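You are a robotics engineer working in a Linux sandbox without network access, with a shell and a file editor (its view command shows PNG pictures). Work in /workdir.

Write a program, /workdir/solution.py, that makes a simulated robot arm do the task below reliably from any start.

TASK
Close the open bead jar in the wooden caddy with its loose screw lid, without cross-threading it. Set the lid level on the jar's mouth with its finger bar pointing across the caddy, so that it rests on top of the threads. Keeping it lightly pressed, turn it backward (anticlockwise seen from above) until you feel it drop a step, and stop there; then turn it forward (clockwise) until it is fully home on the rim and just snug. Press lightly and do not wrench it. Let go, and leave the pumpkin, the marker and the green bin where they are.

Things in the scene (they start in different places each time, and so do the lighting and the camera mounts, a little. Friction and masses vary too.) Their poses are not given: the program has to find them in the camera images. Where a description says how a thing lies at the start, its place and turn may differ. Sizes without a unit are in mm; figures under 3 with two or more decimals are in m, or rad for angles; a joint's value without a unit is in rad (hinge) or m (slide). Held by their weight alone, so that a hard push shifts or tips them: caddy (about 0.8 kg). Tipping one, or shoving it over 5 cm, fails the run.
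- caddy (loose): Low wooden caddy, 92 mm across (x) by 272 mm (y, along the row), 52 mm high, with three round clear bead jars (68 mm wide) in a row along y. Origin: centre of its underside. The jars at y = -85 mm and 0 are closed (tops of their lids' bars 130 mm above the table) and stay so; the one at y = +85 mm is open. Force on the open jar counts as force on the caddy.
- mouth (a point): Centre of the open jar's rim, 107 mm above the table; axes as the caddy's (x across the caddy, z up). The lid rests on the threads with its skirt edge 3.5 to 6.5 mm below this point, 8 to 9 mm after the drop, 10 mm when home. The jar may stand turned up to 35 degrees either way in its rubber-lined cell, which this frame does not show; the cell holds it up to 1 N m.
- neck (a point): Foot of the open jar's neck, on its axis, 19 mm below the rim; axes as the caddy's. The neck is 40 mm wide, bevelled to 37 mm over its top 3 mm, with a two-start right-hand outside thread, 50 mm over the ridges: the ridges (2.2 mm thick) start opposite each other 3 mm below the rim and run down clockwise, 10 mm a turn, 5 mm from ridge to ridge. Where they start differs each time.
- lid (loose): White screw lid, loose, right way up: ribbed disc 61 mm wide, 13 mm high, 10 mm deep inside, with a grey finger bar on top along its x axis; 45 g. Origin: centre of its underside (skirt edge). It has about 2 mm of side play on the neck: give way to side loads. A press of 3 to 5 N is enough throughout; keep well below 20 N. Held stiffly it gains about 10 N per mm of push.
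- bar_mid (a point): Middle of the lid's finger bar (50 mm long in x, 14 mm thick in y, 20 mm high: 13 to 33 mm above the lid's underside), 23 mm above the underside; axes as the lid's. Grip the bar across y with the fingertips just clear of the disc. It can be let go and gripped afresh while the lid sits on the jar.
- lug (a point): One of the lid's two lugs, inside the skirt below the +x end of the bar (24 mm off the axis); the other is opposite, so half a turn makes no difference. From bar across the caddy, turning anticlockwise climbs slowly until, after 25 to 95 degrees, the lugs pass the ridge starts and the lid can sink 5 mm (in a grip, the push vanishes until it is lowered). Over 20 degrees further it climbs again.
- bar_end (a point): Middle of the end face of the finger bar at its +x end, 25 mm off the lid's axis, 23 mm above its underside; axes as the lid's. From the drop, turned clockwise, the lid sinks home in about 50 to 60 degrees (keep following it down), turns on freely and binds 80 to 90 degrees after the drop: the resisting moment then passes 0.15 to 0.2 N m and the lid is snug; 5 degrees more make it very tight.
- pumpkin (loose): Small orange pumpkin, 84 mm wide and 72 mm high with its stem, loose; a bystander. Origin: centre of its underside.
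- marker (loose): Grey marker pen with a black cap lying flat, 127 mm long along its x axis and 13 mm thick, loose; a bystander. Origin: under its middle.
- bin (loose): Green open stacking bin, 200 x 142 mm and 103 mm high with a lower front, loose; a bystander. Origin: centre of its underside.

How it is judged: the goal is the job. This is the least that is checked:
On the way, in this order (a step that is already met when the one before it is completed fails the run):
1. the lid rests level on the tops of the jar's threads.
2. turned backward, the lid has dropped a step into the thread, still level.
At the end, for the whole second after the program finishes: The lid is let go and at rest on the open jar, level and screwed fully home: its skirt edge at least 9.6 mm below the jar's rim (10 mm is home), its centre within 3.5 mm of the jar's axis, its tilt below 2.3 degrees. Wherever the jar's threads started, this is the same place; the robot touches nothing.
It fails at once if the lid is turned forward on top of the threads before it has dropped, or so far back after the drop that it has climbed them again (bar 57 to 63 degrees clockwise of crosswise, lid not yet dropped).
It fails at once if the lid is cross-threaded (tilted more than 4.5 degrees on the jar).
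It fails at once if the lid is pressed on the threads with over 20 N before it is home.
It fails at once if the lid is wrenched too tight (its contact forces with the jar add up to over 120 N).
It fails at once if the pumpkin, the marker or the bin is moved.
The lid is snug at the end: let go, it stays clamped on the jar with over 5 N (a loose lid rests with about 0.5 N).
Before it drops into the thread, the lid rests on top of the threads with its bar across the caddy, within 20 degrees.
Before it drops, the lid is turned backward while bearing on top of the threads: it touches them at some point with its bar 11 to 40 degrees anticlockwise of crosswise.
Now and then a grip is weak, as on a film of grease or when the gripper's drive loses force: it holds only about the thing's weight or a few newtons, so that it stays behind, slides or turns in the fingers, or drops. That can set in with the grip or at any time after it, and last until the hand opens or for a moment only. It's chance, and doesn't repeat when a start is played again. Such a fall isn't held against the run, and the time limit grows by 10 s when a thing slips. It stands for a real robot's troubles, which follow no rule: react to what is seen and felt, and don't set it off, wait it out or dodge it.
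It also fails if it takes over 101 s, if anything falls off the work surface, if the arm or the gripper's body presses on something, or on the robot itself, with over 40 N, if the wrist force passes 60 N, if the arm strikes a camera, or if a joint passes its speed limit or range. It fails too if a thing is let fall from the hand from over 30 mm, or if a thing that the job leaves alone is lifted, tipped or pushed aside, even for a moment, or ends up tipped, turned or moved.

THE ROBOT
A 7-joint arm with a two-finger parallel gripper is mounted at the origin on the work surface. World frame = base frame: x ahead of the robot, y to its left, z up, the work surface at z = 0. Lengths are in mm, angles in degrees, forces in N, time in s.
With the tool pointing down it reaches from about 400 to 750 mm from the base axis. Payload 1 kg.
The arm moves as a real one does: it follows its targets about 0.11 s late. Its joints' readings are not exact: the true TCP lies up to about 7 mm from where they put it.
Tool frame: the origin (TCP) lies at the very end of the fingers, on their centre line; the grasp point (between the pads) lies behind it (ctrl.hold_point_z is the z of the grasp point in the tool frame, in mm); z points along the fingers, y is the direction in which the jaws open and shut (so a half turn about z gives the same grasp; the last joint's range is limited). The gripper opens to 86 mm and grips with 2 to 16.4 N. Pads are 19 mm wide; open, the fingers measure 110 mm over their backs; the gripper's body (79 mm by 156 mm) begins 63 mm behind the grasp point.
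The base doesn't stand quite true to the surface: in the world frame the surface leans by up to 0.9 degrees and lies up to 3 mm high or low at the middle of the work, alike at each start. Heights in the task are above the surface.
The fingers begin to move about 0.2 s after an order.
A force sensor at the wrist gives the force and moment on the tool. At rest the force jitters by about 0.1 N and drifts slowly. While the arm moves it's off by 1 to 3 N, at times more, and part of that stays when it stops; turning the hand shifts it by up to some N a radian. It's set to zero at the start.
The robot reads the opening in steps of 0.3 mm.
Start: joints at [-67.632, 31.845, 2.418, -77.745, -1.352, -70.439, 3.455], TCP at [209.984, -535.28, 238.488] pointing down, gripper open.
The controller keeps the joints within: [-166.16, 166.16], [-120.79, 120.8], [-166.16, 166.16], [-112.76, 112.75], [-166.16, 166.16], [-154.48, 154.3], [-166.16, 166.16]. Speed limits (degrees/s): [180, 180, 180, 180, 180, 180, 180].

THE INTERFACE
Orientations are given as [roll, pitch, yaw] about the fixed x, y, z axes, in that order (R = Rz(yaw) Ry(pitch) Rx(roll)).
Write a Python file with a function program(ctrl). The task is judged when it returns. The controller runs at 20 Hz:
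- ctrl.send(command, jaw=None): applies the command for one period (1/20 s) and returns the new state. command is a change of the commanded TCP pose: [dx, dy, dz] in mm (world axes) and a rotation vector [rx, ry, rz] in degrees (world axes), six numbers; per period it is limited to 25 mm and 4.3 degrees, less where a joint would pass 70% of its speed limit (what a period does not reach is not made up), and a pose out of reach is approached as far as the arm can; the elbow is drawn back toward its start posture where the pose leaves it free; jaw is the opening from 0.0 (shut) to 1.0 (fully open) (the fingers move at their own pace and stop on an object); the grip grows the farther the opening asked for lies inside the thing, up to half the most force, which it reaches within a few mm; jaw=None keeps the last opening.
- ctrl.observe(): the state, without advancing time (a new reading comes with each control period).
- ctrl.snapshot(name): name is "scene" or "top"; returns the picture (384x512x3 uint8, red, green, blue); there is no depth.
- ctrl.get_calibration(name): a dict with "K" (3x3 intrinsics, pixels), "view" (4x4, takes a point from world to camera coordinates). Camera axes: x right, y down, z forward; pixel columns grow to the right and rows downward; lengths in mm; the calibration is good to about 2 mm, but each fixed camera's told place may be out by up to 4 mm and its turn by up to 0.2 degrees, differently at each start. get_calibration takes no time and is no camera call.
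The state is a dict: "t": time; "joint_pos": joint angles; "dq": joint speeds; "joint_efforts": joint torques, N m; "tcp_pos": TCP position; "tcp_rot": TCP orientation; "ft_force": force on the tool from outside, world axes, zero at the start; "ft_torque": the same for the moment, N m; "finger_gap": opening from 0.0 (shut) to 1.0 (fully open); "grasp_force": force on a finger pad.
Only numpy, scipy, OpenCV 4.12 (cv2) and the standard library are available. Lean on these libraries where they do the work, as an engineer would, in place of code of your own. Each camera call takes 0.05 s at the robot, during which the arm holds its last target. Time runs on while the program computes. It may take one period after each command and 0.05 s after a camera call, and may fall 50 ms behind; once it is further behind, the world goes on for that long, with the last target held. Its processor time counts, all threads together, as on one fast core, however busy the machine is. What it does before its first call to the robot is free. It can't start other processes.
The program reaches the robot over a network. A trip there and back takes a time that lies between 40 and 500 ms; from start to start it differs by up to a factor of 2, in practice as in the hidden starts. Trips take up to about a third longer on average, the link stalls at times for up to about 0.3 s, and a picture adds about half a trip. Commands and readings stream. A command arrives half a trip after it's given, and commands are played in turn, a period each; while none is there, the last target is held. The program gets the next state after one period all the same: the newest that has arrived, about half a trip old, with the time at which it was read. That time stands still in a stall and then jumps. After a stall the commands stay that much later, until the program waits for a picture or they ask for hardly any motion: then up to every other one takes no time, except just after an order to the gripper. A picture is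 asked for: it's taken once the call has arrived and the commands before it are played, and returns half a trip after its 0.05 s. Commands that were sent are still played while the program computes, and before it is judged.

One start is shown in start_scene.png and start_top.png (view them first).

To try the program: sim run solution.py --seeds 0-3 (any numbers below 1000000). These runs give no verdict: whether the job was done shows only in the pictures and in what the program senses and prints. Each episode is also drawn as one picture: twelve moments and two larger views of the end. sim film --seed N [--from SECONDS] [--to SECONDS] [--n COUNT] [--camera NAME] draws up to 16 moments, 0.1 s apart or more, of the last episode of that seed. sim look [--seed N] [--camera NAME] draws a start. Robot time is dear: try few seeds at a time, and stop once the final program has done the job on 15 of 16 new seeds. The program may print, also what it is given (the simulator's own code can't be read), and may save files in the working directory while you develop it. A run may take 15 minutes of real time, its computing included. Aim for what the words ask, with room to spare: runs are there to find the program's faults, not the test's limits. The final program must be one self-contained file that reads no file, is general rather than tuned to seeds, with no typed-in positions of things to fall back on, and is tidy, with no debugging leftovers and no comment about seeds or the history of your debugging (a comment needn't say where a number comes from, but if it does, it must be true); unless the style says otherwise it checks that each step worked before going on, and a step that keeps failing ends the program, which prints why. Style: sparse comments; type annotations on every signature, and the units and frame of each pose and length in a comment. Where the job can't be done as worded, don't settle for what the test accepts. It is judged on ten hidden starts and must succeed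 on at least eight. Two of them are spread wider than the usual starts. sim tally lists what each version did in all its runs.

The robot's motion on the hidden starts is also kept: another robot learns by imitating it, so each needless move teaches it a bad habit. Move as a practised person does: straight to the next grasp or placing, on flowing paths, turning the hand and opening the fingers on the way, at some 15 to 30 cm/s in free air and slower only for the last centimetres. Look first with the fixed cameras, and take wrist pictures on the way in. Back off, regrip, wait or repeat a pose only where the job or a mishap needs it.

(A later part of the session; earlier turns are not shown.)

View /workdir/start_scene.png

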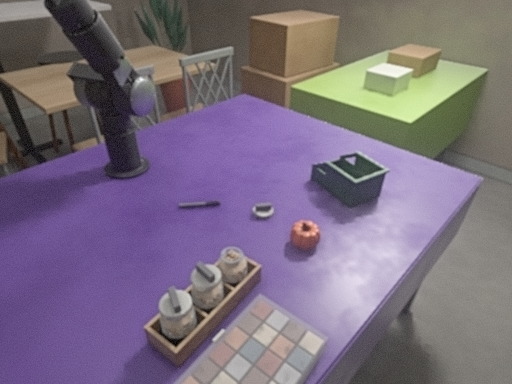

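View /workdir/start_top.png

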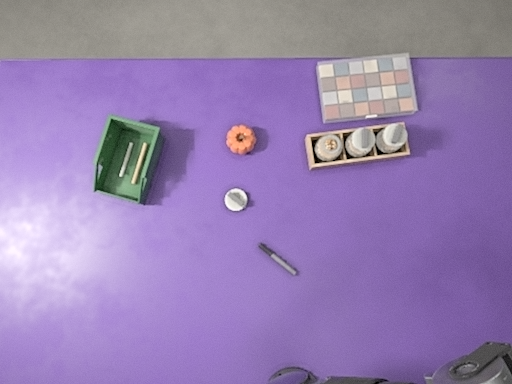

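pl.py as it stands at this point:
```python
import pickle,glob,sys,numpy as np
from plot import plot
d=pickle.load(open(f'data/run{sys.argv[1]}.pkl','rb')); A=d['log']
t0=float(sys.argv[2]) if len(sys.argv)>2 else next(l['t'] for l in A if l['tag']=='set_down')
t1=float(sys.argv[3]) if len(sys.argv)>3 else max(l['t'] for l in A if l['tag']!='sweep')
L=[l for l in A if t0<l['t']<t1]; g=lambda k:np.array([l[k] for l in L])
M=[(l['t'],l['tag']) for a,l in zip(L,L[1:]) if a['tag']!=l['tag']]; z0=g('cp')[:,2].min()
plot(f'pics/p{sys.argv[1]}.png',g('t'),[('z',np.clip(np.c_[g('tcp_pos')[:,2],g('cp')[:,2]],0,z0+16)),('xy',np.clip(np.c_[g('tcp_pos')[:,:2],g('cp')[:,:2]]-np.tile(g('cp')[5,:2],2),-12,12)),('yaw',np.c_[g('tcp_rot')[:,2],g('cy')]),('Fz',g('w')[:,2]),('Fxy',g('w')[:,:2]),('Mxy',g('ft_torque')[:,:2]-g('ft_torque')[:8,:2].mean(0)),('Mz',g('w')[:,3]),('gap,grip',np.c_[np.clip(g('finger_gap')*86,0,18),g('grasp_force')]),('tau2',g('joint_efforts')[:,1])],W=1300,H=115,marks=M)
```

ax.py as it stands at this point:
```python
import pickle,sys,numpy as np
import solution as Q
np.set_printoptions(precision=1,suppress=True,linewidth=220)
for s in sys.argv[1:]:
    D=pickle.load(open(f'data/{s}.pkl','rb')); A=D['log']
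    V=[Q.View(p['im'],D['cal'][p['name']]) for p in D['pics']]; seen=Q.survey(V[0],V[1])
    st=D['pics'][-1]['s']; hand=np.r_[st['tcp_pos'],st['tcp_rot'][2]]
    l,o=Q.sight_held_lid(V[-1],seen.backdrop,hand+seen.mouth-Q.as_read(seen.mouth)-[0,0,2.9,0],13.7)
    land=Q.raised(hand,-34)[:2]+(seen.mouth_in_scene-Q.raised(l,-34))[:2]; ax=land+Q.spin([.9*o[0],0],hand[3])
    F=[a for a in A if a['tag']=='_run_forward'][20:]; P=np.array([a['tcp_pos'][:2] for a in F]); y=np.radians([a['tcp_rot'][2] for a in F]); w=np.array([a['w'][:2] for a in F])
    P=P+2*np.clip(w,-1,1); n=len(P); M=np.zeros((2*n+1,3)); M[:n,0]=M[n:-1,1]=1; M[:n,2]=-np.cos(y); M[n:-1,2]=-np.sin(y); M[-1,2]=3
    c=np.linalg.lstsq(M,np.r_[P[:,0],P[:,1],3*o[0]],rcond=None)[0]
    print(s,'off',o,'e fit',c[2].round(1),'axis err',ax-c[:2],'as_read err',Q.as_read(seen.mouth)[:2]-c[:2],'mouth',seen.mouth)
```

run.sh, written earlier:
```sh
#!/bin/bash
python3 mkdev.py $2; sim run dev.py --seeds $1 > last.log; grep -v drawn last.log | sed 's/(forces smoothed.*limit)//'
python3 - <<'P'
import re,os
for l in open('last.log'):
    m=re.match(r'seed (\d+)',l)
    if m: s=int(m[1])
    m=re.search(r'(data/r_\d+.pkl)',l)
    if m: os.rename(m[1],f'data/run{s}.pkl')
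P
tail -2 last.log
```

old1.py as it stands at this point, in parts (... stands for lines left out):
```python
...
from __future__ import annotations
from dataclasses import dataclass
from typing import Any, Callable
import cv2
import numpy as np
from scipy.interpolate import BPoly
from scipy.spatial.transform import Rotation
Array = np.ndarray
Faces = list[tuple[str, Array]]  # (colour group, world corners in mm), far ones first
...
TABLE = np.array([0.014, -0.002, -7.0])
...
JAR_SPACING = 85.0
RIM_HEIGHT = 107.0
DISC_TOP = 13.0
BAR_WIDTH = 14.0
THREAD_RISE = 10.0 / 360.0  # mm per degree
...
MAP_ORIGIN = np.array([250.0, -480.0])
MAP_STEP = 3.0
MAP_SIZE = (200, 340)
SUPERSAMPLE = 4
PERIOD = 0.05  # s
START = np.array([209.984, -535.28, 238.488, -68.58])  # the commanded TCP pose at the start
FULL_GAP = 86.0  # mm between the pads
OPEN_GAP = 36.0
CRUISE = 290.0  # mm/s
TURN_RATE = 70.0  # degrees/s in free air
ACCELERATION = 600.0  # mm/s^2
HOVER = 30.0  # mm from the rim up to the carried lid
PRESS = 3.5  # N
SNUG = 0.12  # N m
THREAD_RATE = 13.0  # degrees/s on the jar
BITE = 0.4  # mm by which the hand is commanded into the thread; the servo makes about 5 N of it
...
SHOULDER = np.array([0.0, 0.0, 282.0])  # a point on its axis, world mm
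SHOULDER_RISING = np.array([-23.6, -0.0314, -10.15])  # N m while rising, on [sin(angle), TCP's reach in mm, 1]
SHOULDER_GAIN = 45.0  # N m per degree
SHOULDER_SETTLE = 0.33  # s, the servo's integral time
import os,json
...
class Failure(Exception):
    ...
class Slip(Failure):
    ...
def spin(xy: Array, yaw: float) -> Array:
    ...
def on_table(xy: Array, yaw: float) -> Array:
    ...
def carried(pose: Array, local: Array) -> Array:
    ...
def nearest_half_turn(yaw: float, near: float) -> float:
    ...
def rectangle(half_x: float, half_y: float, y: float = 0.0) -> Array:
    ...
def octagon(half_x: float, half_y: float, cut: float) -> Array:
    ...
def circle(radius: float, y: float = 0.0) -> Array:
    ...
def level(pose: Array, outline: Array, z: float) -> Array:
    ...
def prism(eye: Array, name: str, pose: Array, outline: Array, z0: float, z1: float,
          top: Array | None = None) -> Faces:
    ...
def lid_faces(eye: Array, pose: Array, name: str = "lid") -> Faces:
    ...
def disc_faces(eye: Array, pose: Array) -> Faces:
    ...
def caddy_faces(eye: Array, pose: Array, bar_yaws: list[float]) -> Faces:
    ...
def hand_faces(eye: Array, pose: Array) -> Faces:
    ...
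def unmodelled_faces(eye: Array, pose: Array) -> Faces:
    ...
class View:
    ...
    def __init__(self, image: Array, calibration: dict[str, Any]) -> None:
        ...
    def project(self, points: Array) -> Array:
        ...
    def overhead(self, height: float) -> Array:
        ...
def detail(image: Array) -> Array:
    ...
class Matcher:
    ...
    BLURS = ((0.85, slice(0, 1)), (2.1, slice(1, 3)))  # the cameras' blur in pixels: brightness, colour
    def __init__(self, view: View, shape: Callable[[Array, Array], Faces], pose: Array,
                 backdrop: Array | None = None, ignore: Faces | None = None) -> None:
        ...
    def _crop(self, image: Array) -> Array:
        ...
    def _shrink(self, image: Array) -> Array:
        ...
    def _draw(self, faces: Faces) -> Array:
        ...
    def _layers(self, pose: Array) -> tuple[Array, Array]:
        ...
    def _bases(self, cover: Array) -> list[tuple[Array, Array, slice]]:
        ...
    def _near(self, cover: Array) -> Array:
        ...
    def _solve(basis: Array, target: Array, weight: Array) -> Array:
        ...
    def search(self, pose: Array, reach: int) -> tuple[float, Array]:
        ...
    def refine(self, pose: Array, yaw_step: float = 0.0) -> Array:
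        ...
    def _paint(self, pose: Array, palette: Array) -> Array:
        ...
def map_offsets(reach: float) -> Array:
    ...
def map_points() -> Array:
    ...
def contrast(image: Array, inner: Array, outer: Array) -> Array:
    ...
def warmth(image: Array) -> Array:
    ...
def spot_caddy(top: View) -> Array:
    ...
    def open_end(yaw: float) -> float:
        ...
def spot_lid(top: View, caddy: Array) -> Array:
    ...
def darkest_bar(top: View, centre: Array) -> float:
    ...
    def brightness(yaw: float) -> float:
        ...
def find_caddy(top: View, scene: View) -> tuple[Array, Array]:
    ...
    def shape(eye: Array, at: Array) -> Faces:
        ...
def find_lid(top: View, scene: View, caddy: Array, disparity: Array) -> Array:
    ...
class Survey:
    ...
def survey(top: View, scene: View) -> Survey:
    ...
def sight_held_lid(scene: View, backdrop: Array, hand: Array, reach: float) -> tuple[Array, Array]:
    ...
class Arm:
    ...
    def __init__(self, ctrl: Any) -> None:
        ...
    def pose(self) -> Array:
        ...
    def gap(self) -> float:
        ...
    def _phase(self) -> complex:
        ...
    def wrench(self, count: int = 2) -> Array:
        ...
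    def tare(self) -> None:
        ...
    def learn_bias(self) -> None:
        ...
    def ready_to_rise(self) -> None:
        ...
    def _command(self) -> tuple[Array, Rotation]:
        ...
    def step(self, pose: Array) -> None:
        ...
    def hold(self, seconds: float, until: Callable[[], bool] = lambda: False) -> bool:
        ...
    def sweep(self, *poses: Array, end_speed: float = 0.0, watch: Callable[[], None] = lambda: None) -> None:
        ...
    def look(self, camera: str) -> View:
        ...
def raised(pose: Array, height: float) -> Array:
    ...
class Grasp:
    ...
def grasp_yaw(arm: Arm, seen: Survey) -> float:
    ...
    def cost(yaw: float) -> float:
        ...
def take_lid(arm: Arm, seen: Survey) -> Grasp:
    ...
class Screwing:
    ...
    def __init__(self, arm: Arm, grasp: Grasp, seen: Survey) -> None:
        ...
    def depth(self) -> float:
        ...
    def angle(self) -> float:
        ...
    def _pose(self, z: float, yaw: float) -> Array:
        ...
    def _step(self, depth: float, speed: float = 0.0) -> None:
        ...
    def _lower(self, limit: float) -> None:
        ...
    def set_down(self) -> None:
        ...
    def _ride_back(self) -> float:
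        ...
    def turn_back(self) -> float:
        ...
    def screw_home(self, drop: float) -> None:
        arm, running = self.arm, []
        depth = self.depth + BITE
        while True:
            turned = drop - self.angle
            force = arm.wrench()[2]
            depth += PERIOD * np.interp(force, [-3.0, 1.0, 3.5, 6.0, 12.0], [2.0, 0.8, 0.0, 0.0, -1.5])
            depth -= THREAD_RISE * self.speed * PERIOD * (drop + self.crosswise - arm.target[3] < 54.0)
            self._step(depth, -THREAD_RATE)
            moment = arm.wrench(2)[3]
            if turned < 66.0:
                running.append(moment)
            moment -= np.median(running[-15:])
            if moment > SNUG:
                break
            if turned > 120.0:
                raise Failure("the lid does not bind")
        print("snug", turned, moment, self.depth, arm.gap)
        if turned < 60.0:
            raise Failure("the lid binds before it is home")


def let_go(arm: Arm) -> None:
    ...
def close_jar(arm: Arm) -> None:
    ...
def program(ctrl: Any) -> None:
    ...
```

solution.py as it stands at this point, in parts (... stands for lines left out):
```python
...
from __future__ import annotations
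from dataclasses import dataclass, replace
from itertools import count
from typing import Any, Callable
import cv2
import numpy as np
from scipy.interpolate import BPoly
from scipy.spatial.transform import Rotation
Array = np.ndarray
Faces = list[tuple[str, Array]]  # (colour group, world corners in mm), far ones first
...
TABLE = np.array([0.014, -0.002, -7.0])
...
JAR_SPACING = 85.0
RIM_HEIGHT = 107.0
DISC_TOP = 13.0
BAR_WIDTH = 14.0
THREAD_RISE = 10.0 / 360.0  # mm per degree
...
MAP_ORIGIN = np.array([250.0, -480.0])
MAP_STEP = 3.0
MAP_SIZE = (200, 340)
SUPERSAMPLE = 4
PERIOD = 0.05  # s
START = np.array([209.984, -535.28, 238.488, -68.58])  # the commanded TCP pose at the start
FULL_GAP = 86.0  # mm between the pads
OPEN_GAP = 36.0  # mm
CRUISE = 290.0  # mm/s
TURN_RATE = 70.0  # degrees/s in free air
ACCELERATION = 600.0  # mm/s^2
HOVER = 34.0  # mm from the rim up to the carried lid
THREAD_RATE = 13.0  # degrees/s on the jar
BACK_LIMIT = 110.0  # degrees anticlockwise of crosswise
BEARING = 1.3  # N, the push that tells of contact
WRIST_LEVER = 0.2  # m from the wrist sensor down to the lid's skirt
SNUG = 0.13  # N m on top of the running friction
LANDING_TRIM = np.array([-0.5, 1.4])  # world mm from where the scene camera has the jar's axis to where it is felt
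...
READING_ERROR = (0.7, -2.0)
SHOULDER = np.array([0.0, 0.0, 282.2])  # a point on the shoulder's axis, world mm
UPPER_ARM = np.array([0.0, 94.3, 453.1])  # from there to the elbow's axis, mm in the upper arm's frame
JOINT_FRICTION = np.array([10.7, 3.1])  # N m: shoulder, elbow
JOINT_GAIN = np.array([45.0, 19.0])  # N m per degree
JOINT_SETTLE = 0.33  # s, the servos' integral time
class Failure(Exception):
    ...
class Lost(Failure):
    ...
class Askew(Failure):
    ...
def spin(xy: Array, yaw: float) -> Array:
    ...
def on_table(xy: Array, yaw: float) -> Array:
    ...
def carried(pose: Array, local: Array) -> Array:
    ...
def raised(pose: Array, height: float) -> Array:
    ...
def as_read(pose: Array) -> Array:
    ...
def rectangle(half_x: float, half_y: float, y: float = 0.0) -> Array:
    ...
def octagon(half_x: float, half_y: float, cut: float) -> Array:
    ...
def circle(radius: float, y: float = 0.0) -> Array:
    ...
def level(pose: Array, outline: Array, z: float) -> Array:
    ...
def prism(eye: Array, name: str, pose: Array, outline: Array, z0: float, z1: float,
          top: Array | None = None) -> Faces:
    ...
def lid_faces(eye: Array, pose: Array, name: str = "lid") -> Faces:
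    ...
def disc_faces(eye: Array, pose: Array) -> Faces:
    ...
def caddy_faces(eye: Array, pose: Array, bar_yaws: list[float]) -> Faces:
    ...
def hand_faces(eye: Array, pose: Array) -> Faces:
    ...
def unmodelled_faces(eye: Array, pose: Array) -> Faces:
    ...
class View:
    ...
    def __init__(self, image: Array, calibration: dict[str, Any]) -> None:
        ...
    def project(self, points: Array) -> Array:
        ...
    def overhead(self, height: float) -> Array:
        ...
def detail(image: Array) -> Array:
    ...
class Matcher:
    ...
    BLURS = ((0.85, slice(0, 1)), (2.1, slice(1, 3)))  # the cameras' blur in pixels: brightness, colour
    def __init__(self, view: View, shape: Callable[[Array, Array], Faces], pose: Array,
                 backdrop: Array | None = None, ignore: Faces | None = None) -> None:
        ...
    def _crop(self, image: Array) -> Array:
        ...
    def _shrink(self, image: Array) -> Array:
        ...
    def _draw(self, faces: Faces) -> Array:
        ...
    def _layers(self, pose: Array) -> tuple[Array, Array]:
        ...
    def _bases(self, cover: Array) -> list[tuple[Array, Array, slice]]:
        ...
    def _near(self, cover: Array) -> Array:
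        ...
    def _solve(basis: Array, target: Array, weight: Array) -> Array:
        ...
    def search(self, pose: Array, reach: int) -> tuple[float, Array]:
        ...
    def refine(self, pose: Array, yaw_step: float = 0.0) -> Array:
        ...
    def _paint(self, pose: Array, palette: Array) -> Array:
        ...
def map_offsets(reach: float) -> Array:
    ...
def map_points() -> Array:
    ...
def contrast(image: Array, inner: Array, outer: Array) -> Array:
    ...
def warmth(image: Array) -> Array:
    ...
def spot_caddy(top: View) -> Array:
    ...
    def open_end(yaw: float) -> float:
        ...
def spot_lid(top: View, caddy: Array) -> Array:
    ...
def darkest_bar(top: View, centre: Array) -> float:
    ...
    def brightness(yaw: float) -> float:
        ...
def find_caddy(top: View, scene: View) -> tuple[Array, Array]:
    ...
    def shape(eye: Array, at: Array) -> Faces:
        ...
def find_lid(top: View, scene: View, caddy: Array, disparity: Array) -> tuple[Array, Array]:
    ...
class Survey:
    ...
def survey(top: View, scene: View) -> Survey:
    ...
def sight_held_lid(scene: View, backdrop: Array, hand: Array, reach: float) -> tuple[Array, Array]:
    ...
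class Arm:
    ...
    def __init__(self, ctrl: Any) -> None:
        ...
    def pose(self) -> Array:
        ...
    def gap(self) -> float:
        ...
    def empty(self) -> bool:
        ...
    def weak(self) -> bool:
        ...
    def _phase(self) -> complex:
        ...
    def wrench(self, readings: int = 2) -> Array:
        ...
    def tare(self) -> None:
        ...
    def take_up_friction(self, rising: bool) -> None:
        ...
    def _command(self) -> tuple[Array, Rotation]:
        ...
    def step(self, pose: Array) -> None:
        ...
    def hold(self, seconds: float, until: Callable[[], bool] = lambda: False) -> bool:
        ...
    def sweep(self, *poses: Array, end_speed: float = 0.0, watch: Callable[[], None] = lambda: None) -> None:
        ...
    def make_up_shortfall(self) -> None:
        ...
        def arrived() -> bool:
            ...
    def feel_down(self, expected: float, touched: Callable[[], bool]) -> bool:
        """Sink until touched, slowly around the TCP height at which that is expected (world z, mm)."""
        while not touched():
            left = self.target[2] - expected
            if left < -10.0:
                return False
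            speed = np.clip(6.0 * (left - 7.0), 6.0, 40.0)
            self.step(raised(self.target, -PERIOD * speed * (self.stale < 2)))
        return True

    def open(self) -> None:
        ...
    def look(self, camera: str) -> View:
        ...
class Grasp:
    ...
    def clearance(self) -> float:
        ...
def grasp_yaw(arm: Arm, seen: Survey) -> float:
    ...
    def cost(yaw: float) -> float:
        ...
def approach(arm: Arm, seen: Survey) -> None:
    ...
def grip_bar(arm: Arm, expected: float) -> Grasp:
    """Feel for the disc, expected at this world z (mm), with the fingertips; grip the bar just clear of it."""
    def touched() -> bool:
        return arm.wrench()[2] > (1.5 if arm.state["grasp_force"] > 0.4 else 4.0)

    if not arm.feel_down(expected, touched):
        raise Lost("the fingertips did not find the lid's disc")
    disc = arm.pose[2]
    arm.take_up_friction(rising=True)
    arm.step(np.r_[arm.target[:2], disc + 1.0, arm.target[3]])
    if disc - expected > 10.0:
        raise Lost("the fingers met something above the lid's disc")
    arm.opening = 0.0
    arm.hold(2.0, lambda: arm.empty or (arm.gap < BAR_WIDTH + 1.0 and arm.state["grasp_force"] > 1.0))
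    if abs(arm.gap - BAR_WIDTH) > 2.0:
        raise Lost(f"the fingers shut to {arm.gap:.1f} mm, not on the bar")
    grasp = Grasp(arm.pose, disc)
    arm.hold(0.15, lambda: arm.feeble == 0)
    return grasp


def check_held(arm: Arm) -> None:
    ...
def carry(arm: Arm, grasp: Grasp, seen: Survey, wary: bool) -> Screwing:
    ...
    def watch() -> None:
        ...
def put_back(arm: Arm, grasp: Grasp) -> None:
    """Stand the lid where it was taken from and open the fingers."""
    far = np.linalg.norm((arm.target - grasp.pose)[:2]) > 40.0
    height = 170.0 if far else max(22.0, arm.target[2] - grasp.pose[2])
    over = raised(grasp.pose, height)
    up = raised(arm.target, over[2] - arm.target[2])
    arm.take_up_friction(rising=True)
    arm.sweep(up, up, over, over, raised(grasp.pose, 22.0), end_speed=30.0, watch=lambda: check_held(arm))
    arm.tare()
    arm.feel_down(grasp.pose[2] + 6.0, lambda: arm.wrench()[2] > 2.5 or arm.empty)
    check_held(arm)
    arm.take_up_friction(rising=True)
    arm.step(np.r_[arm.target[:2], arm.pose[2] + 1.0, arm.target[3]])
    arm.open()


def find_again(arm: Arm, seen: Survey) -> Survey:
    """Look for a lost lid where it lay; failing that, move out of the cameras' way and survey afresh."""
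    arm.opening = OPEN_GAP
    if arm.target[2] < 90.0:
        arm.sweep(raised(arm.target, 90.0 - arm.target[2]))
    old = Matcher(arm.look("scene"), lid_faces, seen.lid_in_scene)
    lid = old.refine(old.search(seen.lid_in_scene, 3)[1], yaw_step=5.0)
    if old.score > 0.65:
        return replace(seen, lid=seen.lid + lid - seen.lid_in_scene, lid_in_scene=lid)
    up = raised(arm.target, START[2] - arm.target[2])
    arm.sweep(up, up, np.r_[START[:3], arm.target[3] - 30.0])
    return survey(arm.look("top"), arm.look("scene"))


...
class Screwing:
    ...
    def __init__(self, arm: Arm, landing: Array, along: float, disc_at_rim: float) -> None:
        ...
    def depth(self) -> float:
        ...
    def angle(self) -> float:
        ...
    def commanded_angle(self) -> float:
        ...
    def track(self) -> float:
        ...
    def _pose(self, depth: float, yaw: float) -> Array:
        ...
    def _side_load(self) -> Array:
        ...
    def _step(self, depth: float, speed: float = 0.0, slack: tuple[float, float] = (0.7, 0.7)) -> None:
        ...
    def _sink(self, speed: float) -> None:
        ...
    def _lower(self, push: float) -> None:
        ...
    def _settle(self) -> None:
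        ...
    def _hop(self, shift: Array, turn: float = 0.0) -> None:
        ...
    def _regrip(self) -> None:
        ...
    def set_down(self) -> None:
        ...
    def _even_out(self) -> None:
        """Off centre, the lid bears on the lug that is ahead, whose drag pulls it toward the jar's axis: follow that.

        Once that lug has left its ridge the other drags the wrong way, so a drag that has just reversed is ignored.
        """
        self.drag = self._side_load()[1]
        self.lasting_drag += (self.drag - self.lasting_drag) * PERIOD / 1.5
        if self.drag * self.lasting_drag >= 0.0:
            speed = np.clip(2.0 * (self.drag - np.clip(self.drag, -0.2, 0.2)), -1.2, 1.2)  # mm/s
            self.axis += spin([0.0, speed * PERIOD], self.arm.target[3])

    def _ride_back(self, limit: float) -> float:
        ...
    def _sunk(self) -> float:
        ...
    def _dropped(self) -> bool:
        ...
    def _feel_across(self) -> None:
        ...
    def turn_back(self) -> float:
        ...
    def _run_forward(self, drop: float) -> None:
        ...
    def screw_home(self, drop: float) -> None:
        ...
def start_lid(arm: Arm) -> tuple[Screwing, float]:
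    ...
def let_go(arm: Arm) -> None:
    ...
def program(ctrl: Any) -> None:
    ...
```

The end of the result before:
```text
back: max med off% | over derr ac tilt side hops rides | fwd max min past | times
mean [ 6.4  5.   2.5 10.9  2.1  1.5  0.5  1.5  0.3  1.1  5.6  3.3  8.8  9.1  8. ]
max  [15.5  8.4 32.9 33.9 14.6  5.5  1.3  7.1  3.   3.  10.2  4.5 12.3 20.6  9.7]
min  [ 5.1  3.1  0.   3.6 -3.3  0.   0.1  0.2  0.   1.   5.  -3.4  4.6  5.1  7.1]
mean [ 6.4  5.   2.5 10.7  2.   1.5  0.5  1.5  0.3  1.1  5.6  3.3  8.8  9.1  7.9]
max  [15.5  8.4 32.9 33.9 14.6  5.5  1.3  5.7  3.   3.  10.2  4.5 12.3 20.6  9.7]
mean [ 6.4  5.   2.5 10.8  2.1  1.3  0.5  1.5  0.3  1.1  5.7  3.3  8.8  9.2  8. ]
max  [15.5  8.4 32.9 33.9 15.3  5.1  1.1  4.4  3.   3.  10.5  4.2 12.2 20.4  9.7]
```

```bash
cd /workdir && export OMP_NUM_THREADS=1; python3 - <<'P'
s=open('solution.py').read()
def rep(a,b):
    global s
    assert s.count(a)==1,(s.count(a),a); s=s.replace(a,b)
def between(a,b,new):
    global s
    i=s.index(a); j=s.index(b,i); s=s[:i]+new+s[j:]
rep("PERIOD / 1.5","PERIOD / 2.0")
rep("np.clip(2.0 * (self.drag - np.clip(self.drag, -0.2, 0.2)), -1.2, 1.2)","np.clip(2.5 * (self.drag - np.clip(self.drag, -0.2, 0.2)), -1.4, 1.4)")
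rep("arm.hold(0.15, lambda: arm.feeble == 0)","arm.hold(0.3, lambda: arm.feeble == 0)")
between("    height = 170.0 if far","def find_again",'''    lifted = arm.target[2] - grasp.pose[2]
    if lifted > 3.0:
        over = raised(grasp.pose, 170.0 if far else max(22.0, lifted))
        up = raised(arm.target, over[2] - arm.target[2])
        arm.take_up_friction(rising=True)
        arm.sweep(up, up, over, over, raised(grasp.pose, 22.0), end_speed=30.0, watch=lambda: check_held(arm))
        arm.tare()
        arm.feel_down(grasp.pose[2] + 4.0, lambda: arm.wrench()[2] > 2.5 or arm.empty)
        check_held(arm)
        arm.take_up_friction(rising=True)
        arm.step(np.r_[arm.target[:2], arm.pose[2] + 1.0, arm.target[3]])
    arm.open()


''')
open('solution.py','w').write(s)
P
sed -n 1,66p solution.py; sed -n '/^class Screwing/,$p' solution.py; awk 'length>120{print FILENAME": "FNR}' solution.py; python3 -m pyflakes solution.py
```

```text
"""Close the open bead jar: fetch the lid, rest it on the threads, turn it back until it drops, screw it snug.

Units: mm, degrees, N, N m, s. Positions are in the world (base) frame unless a comment says otherwise.
A pose is [x, y, z, yaw] of an upright thing's origin, or of the TCP with the hand pointing down.
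"""
from __future__ import annotations

from dataclasses import dataclass, replace
from itertools import count
from typing import Any, Callable

import cv2
import numpy as np
from scipy.interpolate import BPoly
from scipy.spatial.transform import Rotation

Array = np.ndarray
Faces = list[tuple[str, Array]]  # (colour group, world corners in mm), far ones first

# The work surface's plane, z = TABLE . [x, y, 1] in mm, triangulated with the two cameras.
TABLE = np.array([0.014, -0.002, -7.0])

# Sizes in mm, each in its own thing's frame.
JAR_SPACING = 85.0
RIM_HEIGHT = 107.0
DISC_TOP = 13.0
BAR_WIDTH = 14.0
THREAD_RISE = 10.0 / 360.0  # mm per degree

# Overhead search map: world x, y of its first cell and its cell size in mm, then its size in cells.
MAP_ORIGIN = np.array([250.0, -480.0])
MAP_STEP = 3.0
MAP_SIZE = (200, 340)
SUPERSAMPLE = 4

PERIOD = 0.05  # s
START = np.array([209.984, -535.28, 238.488, -68.58])  # the commanded TCP pose at the start
FULL_GAP = 86.0  # mm between the pads
OPEN_GAP = 36.0  # mm
CRUISE = 290.0  # mm/s
TURN_RATE = 70.0  # degrees/s in free air
ACCELERATION = 600.0  # mm/s^2
HOVER = 34.0  # mm from the rim up to the carried lid
THREAD_RATE = 13.0  # degrees/s on the jar
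BACK_LIMIT = 110.0  # degrees anticlockwise of crosswise
BEARING = 1.3  # N, the push that tells of contact
WRIST_LEVER = 0.2  # m from the wrist sensor down to the lid's skirt
SNUG = 0.13  # N m on top of the running friction
LANDING_TRIM = np.array([-0.5, 1.4])  # world mm from where the scene camera has the jar's axis to where it is felt

# The arm, measured on its own logs. It truly stands this far anticlockwise (degrees) and outward (mm) of its reading.
READING_ERROR = (0.7, -2.0)
SHOULDER = np.array([0.0, 0.0, 282.2])  # a point on the shoulder's axis, world mm
UPPER_ARM = np.array([0.0, 94.3, 453.1])  # from there to the elbow's axis, mm in the upper arm's frame
JOINT_FRICTION = np.array([10.7, 3.1])  # N m: shoulder, elbow
JOINT_GAIN = np.array([45.0, 19.0])  # N m per degree
JOINT_SETTLE = 0.33  # s, the servos' integral time


class Failure(Exception):
    """A step did not work."""


class Lost(Failure):
    """The lid is not in the fingers."""

class Screwing:
    """The gripped lid over and on the jar: turned about its own axis, giving way to side loads.

    Depths are of the skirt's edge below the rim (mm); angles are of the bar, anticlockwise of crosswise (degrees).
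    """

    def __init__(self, arm: Arm, landing: Array, along: float, disc_at_rim: float) -> None:
        """landing is the TCP's pose with the lid centred at depth 0; the lid's axis lies along mm down the bar."""
        self.arm = arm
        self.rim, self.crosswise = landing[2:]
        self.disc_at_rim = disc_at_rim  # TCP z (mm, as read) with the fingertips on the disc at depth 0
        self.offset = np.array([along, 0.0])
        self.axis = landing[:2] + spin(self.offset, self.crosswise)  # world xy (mm, as read)
        self.speed = 0.0  # degrees/s
        self.regrips = 0
        self.tops: list[float] = []  # tracks on which the lid has borne before the drop
        self.drag = 0.0  # N across the bar when the lid last bore
        self.lasting_drag = 0.0  # the same, smoothed

    @property
    def depth(self) -> float:
        return self.rim - self.arm.pose[2]

    @property
    def angle(self) -> float:
        return self.arm.pose[3] - self.crosswise

    @property
    def commanded_angle(self) -> float:
        return self.arm.target[3] - self.crosswise

    @property
    def track(self) -> float:
        """The depth at which the ridge under the lid crosses angle 0."""
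        return self.depth + THREAD_RISE * self.angle

    def _pose(self, depth: float, yaw: float) -> Array:
        return np.r_[self.axis - spin(self.offset, yaw), self.rim - depth, yaw]

    def _side_load(self) -> Array:
        """Along and across the bar, N."""
        return spin(self.arm.wrench(3)[:2], -self.arm.target[3])

    def _step(self, depth: float, speed: float = 0.0, slack: tuple[float, float] = (0.7, 0.7)) -> None:
        """Command a depth and a turning speed (degrees/s) for one period; yield to side loads over slack (N)."""
        side = self._side_load()
        give = np.clip(1.5 * (side - np.clip(side, -np.array(slack), slack)), -3.0, 3.0)  # mm/s
        self.axis += spin(give, self.arm.target[3]) * PERIOD * (self.arm.stale < 2)
        self.speed = self.speed + np.clip(speed - self.speed, -2.0, 2.0) if speed else 0.0
        self.arm.step(self._pose(depth, self.arm.target[3] + self.speed * PERIOD))

    def _sink(self, speed: float) -> None:
        """One period of lowering at speed mm/s, unless the link has stalled."""
        self._step(self.rim - self.arm.target[2] + speed * PERIOD * (self.arm.stale < 2))

    def _lower(self, push: float) -> None:
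        """Lower the lid until it bears with this push (N)."""
        while self.arm.wrench()[2] < push:
            if self.arm.empty:
                self._regrip()
            if self.depth > 12.5:
                raise Askew("the lid met no thread")
            self._sink(np.interp(self.arm.wrench()[2], [0.8, 1.6], [2.5, 1.0]))

    def _settle(self) -> None:
        """After a stop, renew a weak grip and bring the lid to bear again."""
        if self.arm.weak:
            self._regrip()
        if self.arm.wrench()[2] < 2.0:
            self.arm.take_up_friction(rising=False)
            self._lower(2.0)

    def _hop(self, shift: Array, turn: float = 0.0) -> None:
        """Lift the lid just clear, move it (mm along and across the bar), turn it (degrees) and lower it again."""
        depth, yaw = self.depth - 2.5, self.arm.target[3]
        self.arm.take_up_friction(rising=True)
        for fraction in np.r_[np.zeros(8), np.linspace(0.0, 1.0, 12)]:
            pose = self._pose(depth, yaw + fraction * turn)
            self.arm.step(pose + np.r_[fraction * spin(shift, yaw), 0.0, 0.0])
        self.axis += spin(shift, yaw)
        self.arm.hold(0.3)
        self.arm.take_up_friction(rising=False)
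        self._lower(2.0)

    def _regrip(self) -> None:
        """Let go of the lid on the jar and take it afresh, which also tells its true depth."""
        self.regrips += 1
        if self.regrips > 4:
            raise Failure("the grip keeps failing")
        print("The grip is weak: gripping the lid afresh on the jar.")
        self.speed = 0.0
        self.arm.take_up_friction(rising=True)
        self.arm.open()
        self.rim = self.disc_at_rim + grip_bar(self.arm, self.disc_at_rim - 2.0).clearance
        self.arm.hold(0.15)

    def set_down(self) -> None:
        """Rest the lid on top of the threads, bar crosswise; if it perches higher, try a little along the bar."""
        arm = self.arm
        try:
            check_held(arm)
            near = self._pose(-5.0, self.crosswise)
            arm.sweep(raised(near, 10.0), near, end_speed=15.0, watch=lambda: check_held(arm))
            for _ in range(8):
                self._sink(8.0)
            arm.tare()
        except Lost:
            self._regrip()
        self._lower(BEARING)
        for shift in (2.5, -5.0):
            perch = self.depth
            if perch > 2.8:
                return
            self._hop(np.array([shift, 0.0]))
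            if self.depth > 1.5 and abs(self.depth - perch) < 0.4:
                return
        if self.depth <= 2.8:
            raise Askew("the lid does not go down onto the threads")

    def _even_out(self) -> None:
        """Off centre, the lid bears on the lug that is ahead, whose drag pulls it toward the jar's axis: follow that.

        Once that lug has left its ridge the other drags the wrong way, so a drag that has just reversed is ignored.
        """
        self.drag = self._side_load()[1]
        self.lasting_drag += (self.drag - self.lasting_drag) * PERIOD / 2.0
        if self.drag * self.lasting_drag >= 0.0:
            speed = np.clip(2.5 * (self.drag - np.clip(self.drag, -0.2, 0.2)), -1.4, 1.4)  # mm/s
            self.axis += spin([0.0, speed * PERIOD], self.arm.target[3])

    def _ride_back(self, limit: float) -> float:
        """Turn anticlockwise, lightly pressed, until the lid sinks away; give the angle at which it last rode high.

        The rate is steady so that no joint reverses.
        """
        arm = self.arm
        edge, aim, firm, tracks = self.angle, self.track + 0.3, False, [self.track]
        arm.take_up_friction(rising=True)
        for tick in count():
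            force, below = arm.wrench()[2], self.track - np.median(tracks)
            if force > 2.0 and tick > 8:
                tracks.append(self.track)
                edge = self.angle if below < 0.8 else edge
                firm = firm or (tick > 14 and arm.wrench(4)[2] > 2.5)
                self._even_out()
            vanished = below > 1.4 or (force < BEARING and (firm or below > 0.7))
            if vanished or arm.weak or self.commanded_angle >= limit:
                break
            if tick > 5:
                aim += PERIOD * np.interp(force, [1.0, 3.0, 4.3, 6.0, 12.0], [0.8, 0.15, 0.0, -0.15, -1.5])
                aim = min(aim, self.track + 1.0)
            self._step(aim - THREAD_RISE * self.commanded_angle, THREAD_RATE, slack=(0.8, 1.6))
        self.tops += tracks
        return edge

    def _sunk(self) -> float:
        """How far the lid is below the tops of the threads, mm."""
        return self.track - float(np.median(self.tops))

    def _dropped(self) -> bool:
        return self.angle > 15.0 and (self._sunk() > 3.7 or (self._sunk() > 3.0 and self.depth > 7.5))

    def _feel_across(self) -> None:
        """The lid hangs part way down, its skirt on a ridge: try it to either side of the bar's line."""
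        side = -np.copysign(2.2, self.drag)  # the lug that bore last is the one that is behind
        for steps in (1, -2, 3, -4, 2):
            self._hop(np.array([0.0, steps * side]), np.clip(BACK_LIMIT - self.commanded_angle, 0.0, 3.0))
            if self._dropped():
                return

    def turn_back(self) -> float:
        """Turn anticlockwise until the lid has dropped a step; give the angle at which it did."""
        searched = False
        for _ in range(8):
            edge = self._ride_back(BACK_LIMIT)
            at_limit = self.commanded_angle >= BACK_LIMIT
            for _ in range(12 * at_limit):
                self._sink(0.0)
            self._settle()
            if not self._dropped() and (at_limit or (not searched and self.angle > 20.0 and self._sunk() > 0.9)):
                print("The lid hangs on a ridge: feeling for the thread's middle.")
                self._feel_across()
                searched = True
            if self._dropped():
                print(f"The lid dropped {self._sunk():.1f} mm after {edge:.0f} degrees.")
                return edge
            if at_limit:
                break
        raise Askew("the lid did not drop into the thread")

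    def _run_forward(self, drop: float) -> None:
        """Turn clockwise, following the lid down, until it binds; drop is the angle at which it fell in."""
        arm = self.arm
        depth, running = self.depth + 0.4, [arm.wrench(6)[3]]
        while drop - self.angle < 118.0:
            if arm.weak:
                self._settle()
                depth = self.depth + 0.4
            depth += PERIOD * np.interp(arm.wrench()[2], [-3.0, 1.0, 3.0, 4.3, 6.0, 12.0], [2.0, 0.7, 0.1, 0.0, -0.15, -1.5])
            depth -= THREAD_RISE * self.speed * PERIOD * (drop - self.commanded_angle < 54.0)
            self._step(depth, -THREAD_RATE)
            moment = arm.wrench()[3] - np.median(running[-50:])
            if moment < 0.05:
                running.append(arm.wrench()[3])
            # On a slippery table the caddy turns before the full moment is reached, so ask for less once overdue.
            if moment > np.interp(drop - self.angle, [95.0, 105.0], [SNUG, 0.07]):
                return
        raise Failure("the lid does not bind")

    def screw_home(self, drop: float) -> None:
        """Screw the lid snug, backing off if it catches early; drop is the angle at which it fell in."""
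        for _ in range(3):
            self._run_forward(drop)
            if drop - self.angle > 62.0 or self.depth > 9.5:
                print(f"The lid is snug {drop - self.angle:.0f} degrees on, {self.depth:.1f} mm below the rim.")
                return
            self.speed = 0.0
            self._ride_back(drop + 8.0)
            self._settle()
        raise Failure("the lid keeps binding before it is home")


def start_lid(arm: Arm) -> tuple[Screwing, float]:
    """Fetch the lid and start it in the thread; give it with the angle at which it dropped (degrees)."""
    seen = survey(arm.look("top"), arm.look("scene"))
    approach(arm, seen)
    for attempt in range(4):
        try:
            grasp = grip_bar(arm, seen.lid[2] + DISC_TOP)
            try:
                lid = carry(arm, grasp, seen, wary=attempt < 2)
                lid.set_down()
                return lid, lid.turn_back()
            except Askew as why:
                print(f"Putting the lid back: {why}.")
                put_back(arm, grasp)
        except Lost as why:
            print(f"Looking for the lid: {why}.")
            seen = find_again(arm, seen)
            approach(arm, seen)
    raise Failure("the lid could not be started in the thread")


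def let_go(arm: Arm) -> None:
    arm.take_up_friction(rising=True)
    arm.open()
    arm.sweep(raised(arm.target, 60.0))


def program(ctrl: Any) -> None:
    arm = Arm(ctrl)
    try:
        lid, drop = start_lid(arm)
        lid.screw_home(drop)
        let_go(arm)
    except Failure as why:
        print(f"Stopped: {why}.")
solution.py: 943
```

```bash
cd /workdir && export OMP_NUM_THREADS=1; python3 - <<'P'
s=open('solution.py').read()
def rep(a,b):
    global s
    assert s.count(a)==1,(s.count(a),a); s=s.replace(a,b)
rep("depth += PERIOD * np.interp(arm.wrench()[2], [-3.0, 1.0, 3.0, 4.3, 6.0, 12.0], [2.0, 0.7, 0.1, 0.0, -0.15, -1.5])","depth += PERIOD * np.interp(arm.wrench()[2], *PRESS_LAW)")
rep("np.interp(force, [1.0, 3.0, 4.3, 6.0, 12.0], [0.8, 0.15, 0.0, -0.15, -1.5])","np.interp(force, *PRESS_LAW)")
rep("WRIST_LEVER = ","PRESS_LAW = ([-3.0, 0.0, 1.0, 3.0, 4.3, 6.0, 12.0],  # push felt while turning, N\n             [2.0, 0.8, 0.8, 0.15, 0.0, -0.15, -1.5])  # sinking speed in answer, mm/s\nWRIST_LEVER = ")
rep('''            if drop - self.angle > 62.0 or self.depth > 9.5:
                print(f"The lid is snug {drop - self.angle:.0f} degrees''','''            turned = drop - self.angle
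            if turned > 62.0 or (turned > 35.0 and self.depth > 9.5):
                print(f"The lid is snug {turned:.0f} degrees''')
open('solution.py','w').write(s)
P
python3 tg.py 60; sim run solution.py --seeds 100-103
```

```text
back: max med off% | over derr ac tilt side hops rides | fwd max min past | times
mean [ 6.4  4.9  1.3 11.1  2.2  1.6  0.5  1.5  0.4  1.   5.6  3.4  8.7  9.2  8. ]
max  [12.2  5.5 12.3 27.  11.3  5.4  1.   7.6  3.   2.   8.7  4.2 12.2 18.   9.3]
min  [ 5.1  3.5  0.   4.5 -2.3  0.   0.1  0.3  0.   1.   5.   0.   5.6  5.   7.3]
seed 100: ran (47.45 s, 0.88 s of it while the program computed)
  peaks (forces smoothed over 0.04 s; joint_speed as a share of its limit): {'wrist_N': 8.48, 'joint_speed': 0.45}
  printed:
    The lid hangs on a ridge: feeling for the thread's middle.
    The lid dropped 4.8 mm after 91 degrees.
    The lid is snug 83 degrees on, 10.1 mm below the rim.
seed 101: ran (31.75 s, 0.83 s of it while the program computed)
  peaks (forces smoothed over 0.04 s; joint_speed as a share of its limit): {'wrist_N': 6.83, 'joint_speed': 0.17}
  printed:
    The lid dropped 4.8 mm after 48 degrees.
    The lid is snug 81 degrees on, 10.0 mm below the rim.
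seed 102: ran (33.02 s, 0.82 s of it while the program computed)
  peaks (forces smoothed over 0.04 s; joint_speed as a share of its limit): {'wrist_N': 13.53, 'joint_speed': 0.46}
  printed:
    The lid dropped 4.9 mm after 79 degrees.
    The lid is snug 86 degrees on, 9.7 mm below the rim.
seed 103: ran (34.61 s, 0.89 s of it while the program computed)
  peaks (forces smoothed over 0.04 s; joint_speed as a share of its limit): {'wrist_N': 8.66, 'joint_speed': 0.45}
  printed:
    The lid dropped 5.0 mm after 88 degrees.
    The lid is snug 83 degrees on, 9.3 mm below the rim.
seed 100 drawn, picture: /workdir/pics/film_55_100.png
seed 101 drawn, picture: /workdir/pics/film_55_101.png
seed 102 drawn, picture: /workdir/pics/film_55_102.png
seed 103 drawn, picture: /workdir/pics/film_55_103.png
4 run
```

```bash
cd /workdir && export OMP_NUM_THREADS=1; ./run.sh 100,102,103; python3 pl.py 100; python3 pl.py 102 4 33; python3 ax.py run100 run102 run103; python3 - <<'P'
import pickle
for s in (100,102,103):
    A=pickle.load(open(f'data/run{s}.pkl','rb'))['log']; m=max(A,key=lambda l:l['w'][2]); print(s,m['t'],m['tag'],m['w'])
    print([(round(l['t'],1),l['tag'],round(l['tcp_pos'][2],1)) for a,l in zip(A,A[1:]) if a['tag']!=l['tag']])
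P
```

View /workdir/pics/p100.png

```text
seed 100: ran (48.95 s, 0.88 s of it while the program computed)
  peaks : {'wrist_N': 8.46, 'joint_speed': 0.45}
  printed:
    The lid hangs on a ridge: feeling for the thread's middle.
    The lid dropped 4.7 mm after 105 degrees.
    The lid is snug 92 degrees on, 10.2 mm below the rim.
    data/r_1799233241687331267.pkl
seed 102: ran (32.88 s, 0.76 s of it while the program computed)
  peaks : {'wrist_N': 15.47, 'joint_speed': 0.46}
  printed:
    The lid dropped 4.9 mm after 77 degrees.
    The lid is snug 84 degrees on, 9.6 mm below the rim.
    data/r_1799233214439324211.pkl
seed 103: ran (34.41 s, 0.92 s of it while the program computed)
  peaks : {'wrist_N': 10.91, 'joint_speed': 0.45}
  printed:
    The lid dropped 5.0 mm after 88 degrees.
    The lid is snug 83 degrees on, 9.3 mm below the rim.
    data/r_1799233214558235004.pkl
3 run
seed 103 drawn, picture: /workdir/pics/film_58_103.png
3 run
run100 off [-3.9 -1. ] e fit -3.9 axis err [ 2.2 -3.6] as_read err [ 1.3 -3.4] mouth [ 641.9 -152.   109.2  -21.1]
run102 off [ 5.  -0.3] e fit 1.7 axis err [ 3.1 -3.7] as_read err [ 3.3 -0.5] mouth [528.6 -34.3 107.5  -9.3]
run103 off [-1.6 -1.3] e fit -2.5 axis err [ 0.8 -0.3] as_read err [2.1 2.7] mouth [ 444.2 -175.6  106.5   16.5]
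100 7.0833 grip_bar [-1.69519132e+00 -1.16393417e-02  8.82875307e+00  8.06379541e-03]
[(5.0, 'feel_down', np.float64(60.6)), (6.9, 'grip_bar', np.float64(15.5)), (7.5, 'sweep', np.float64(16.5)), (9.7, 'carry', np.float64(164.6)), (10.4, 'sweep', np.float64(160.1)), (10.8, 'set_down', np.float64(142.8)), (11.2, '_lower', np.float64(129.9)), (13.7, '_ride_back', np.float64(122.5)), (16.5, '_lower', np.float64(121.5)), (17.1, '_hop', np.float64(121.3)), (18.4, '_lower', np.float64(126.9)), (19.8, '_hop', np.float64(121.8)), (21.1, '_lower', np.float64(125.2)), (23.1, '_hop', np.float64(120.6)), (24.4, '_lower', np.float64(126.0)), (25.2, '_hop', np.float64(122.2)), (26.5, '_lower', np.float64(125.4)), (28.8, '_hop', np.float64(120.8)), (30.1, '_lower', np.float64(126.1)), (31.6, '_ride_back', np.float64(120.9)), (36.0, '_lower', np.float64(119.1)), (36.6, '_ride_back', np.float64(119.1)), (37.2, 'turn_back', np.float64(119.5)), (37.8, '_lower', np.float64(119.8)), (38.5, '_run_forward', np.float64(117.4)), (46.5, 'open', np.float64(115.8)), (46.9, 'sweep', np.float64(116.0))]
102 7.0333 grip_bar [-2.87604429e+00  4.68466999e-01  1.50127064e+01  4.10212300e-03]
[(4.7, 'feel_down', np.float64(77.3)), (6.8, 'grip_bar', np.float64(14.1)), (7.5, 'sweep', np.float64(15.3)), (9.5, 'carry', np.float64(162.0)), (10.3, 'sweep', np.float64(157.9)), (10.7, 'set_down', np.float64(144.5)), (11.1, '_lower', np.float64(127.5)), (14.2, '_ride_back', np.float64(118.7)), (20.7, '_lower', np.float64(120.0)), (23.1, '_run_forward', np.float64(115.7)), (30.4, 'open', np.float64(114.2)), (30.8, 'sweep', np.float64(113.8))]
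103 7.0917 grip_bar [-1.93921138e+00  4.25218733e-01  1.14821399e+01  1.29963495e-03]
[(4.9, 'make_up_shortfall', np.float64(61.6)), (5.0, 'feel_down', np.float64(47.4)), (6.9, 'grip_bar', np.float64(13.9)), (7.5, 'sweep', np.float64(15.1)), (9.6, 'carry', np.float64(160.8)), (10.3, 'sweep', np.float64(156.4)), (10.7, 'set_down', np.float64(143.4)), (11.1, '_lower', np.float64(126.3)), (14.3, '_ride_back', np.float64(117.6)), (21.7, '_lower', np.float64(118.8)), (24.1, '_run_forward', np.float64(115.0)), (31.5, 'open', np.float64(113.6)), (32.2, 'sweep', np.float64(114.5))]
```

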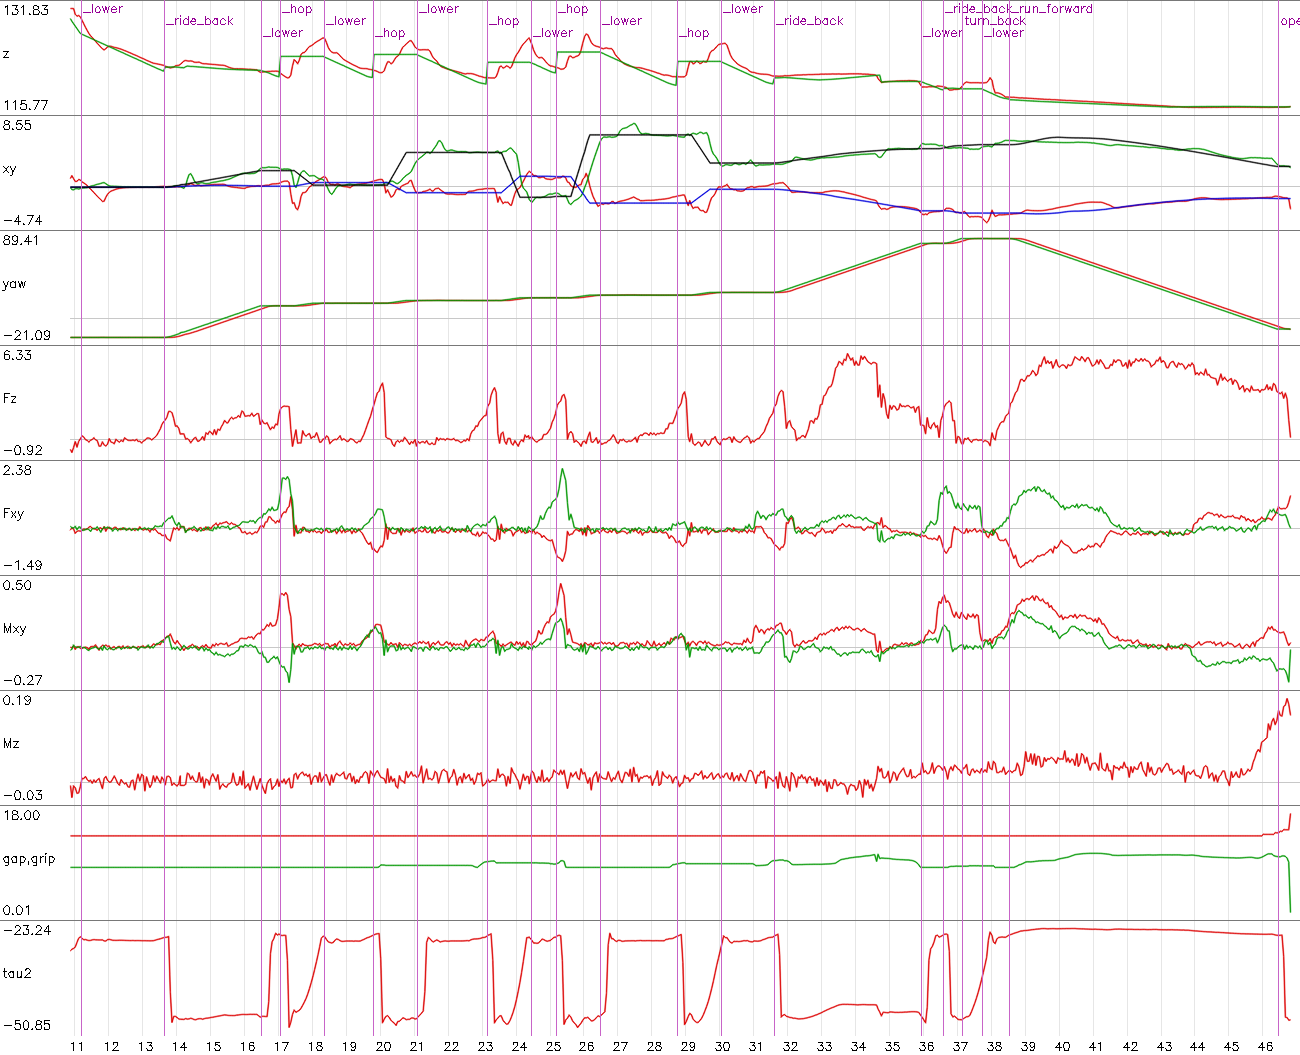

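```bash
cd /workdir && export OMP_NUM_THREADS=1; python3 - <<'P'
s=open('solution.py').read()
def rep(a,b):
    global s
    assert s.count(a)==1,(s.count(a),a); s=s.replace(a,b)
def between(a,b,new):
    global s
    i=s.index(a); j=s.index(b,i); s=s[:i]+new+s[j:]
rep("[-0.5, 1.4]","[-1.1, 1.8]")
rep("np.clip(6.0 * (left - 7.0), 6.0, 40.0)","np.clip(6.0 * (left - 6.0), 4.0, 40.0)")
rep("before the drop\n","before the drop\n        self.edge = 0.0  # the angle at which it last rode on one of them\n")
between("    def _ride_back","            vanished =",'''    def _ride_back(self, limit: float) -> None:
        """Turn anticlockwise, lightly pressed, until the lid sinks away; at a steady rate, so no joint reverses."""
        arm, first = self.arm, len(self.tops)
        aim, firm = self.track + 0.3, False
        self.tops.append(self.track)
        arm.take_up_friction(rising=True)
        for tick in count():
            force, below = arm.wrench()[2], self.track - np.median(self.tops[first:])
            if force > BEARING and tick > 8:
                self._even_out()
                if force > 2.5:
                    self.tops.append(self.track)
                if self._sunk() < 0.8:
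                    self.edge = self.angle
                firm = firm or (tick > 14 and arm.wrench(4)[2] > 2.5)
''')
rep("        self.tops += tracks\n        return edge\n","")
between("    def _dropped","    def _feel_across",'''    def _knows_top(self) -> bool:
        """The lid has ridden firmly for long enough to trust the height of the threads' tops."""
        return len(self.tops) > 15

    def _dropped(self) -> bool:
        full_step = self._sunk() > 3.7 and (self._knows_top() or self.depth > 6.3)
        return self.angle > 15.0 and (full_step or (self._sunk() > 3.0 and self.depth > 7.5))

''')
rep("        searched = False\n","")
rep("                searched = True\n","")
rep("edge = self._ride_back(BACK","self._ride_back(BACK")
rep("(not searched and self.angle > 20.0 and self._sunk() > 0.9)","(self._knows_top() and self._sunk() > 0.9)")
rep("""after {edge:.0f} degrees.")
                return edge""","""after {self.edge:.0f} degrees.")
                return self.edge""")
open('solution.py','w').write(s)
P
python3 tg.py 200
```

```text
back: max med off% | over derr ac tilt side hops rides | fwd max min past | times
mean [ 6.4  5.   2.4 10.8  3.   1.4  0.5  1.5  0.4  1.1  5.7  3.2  8.9  9.1  8. ]
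max  [15.5  8.4 32.9 61.9 15.1  5.4  1.1  9.2  4.   3.  11.4  4.2 12.3 21.3 12.1]
min  [ 5.1  3.2  0.   2.1 -4.4  0.   0.1  0.2  0.   1.   5.  -3.3  4.6  4.8  7.1]
```

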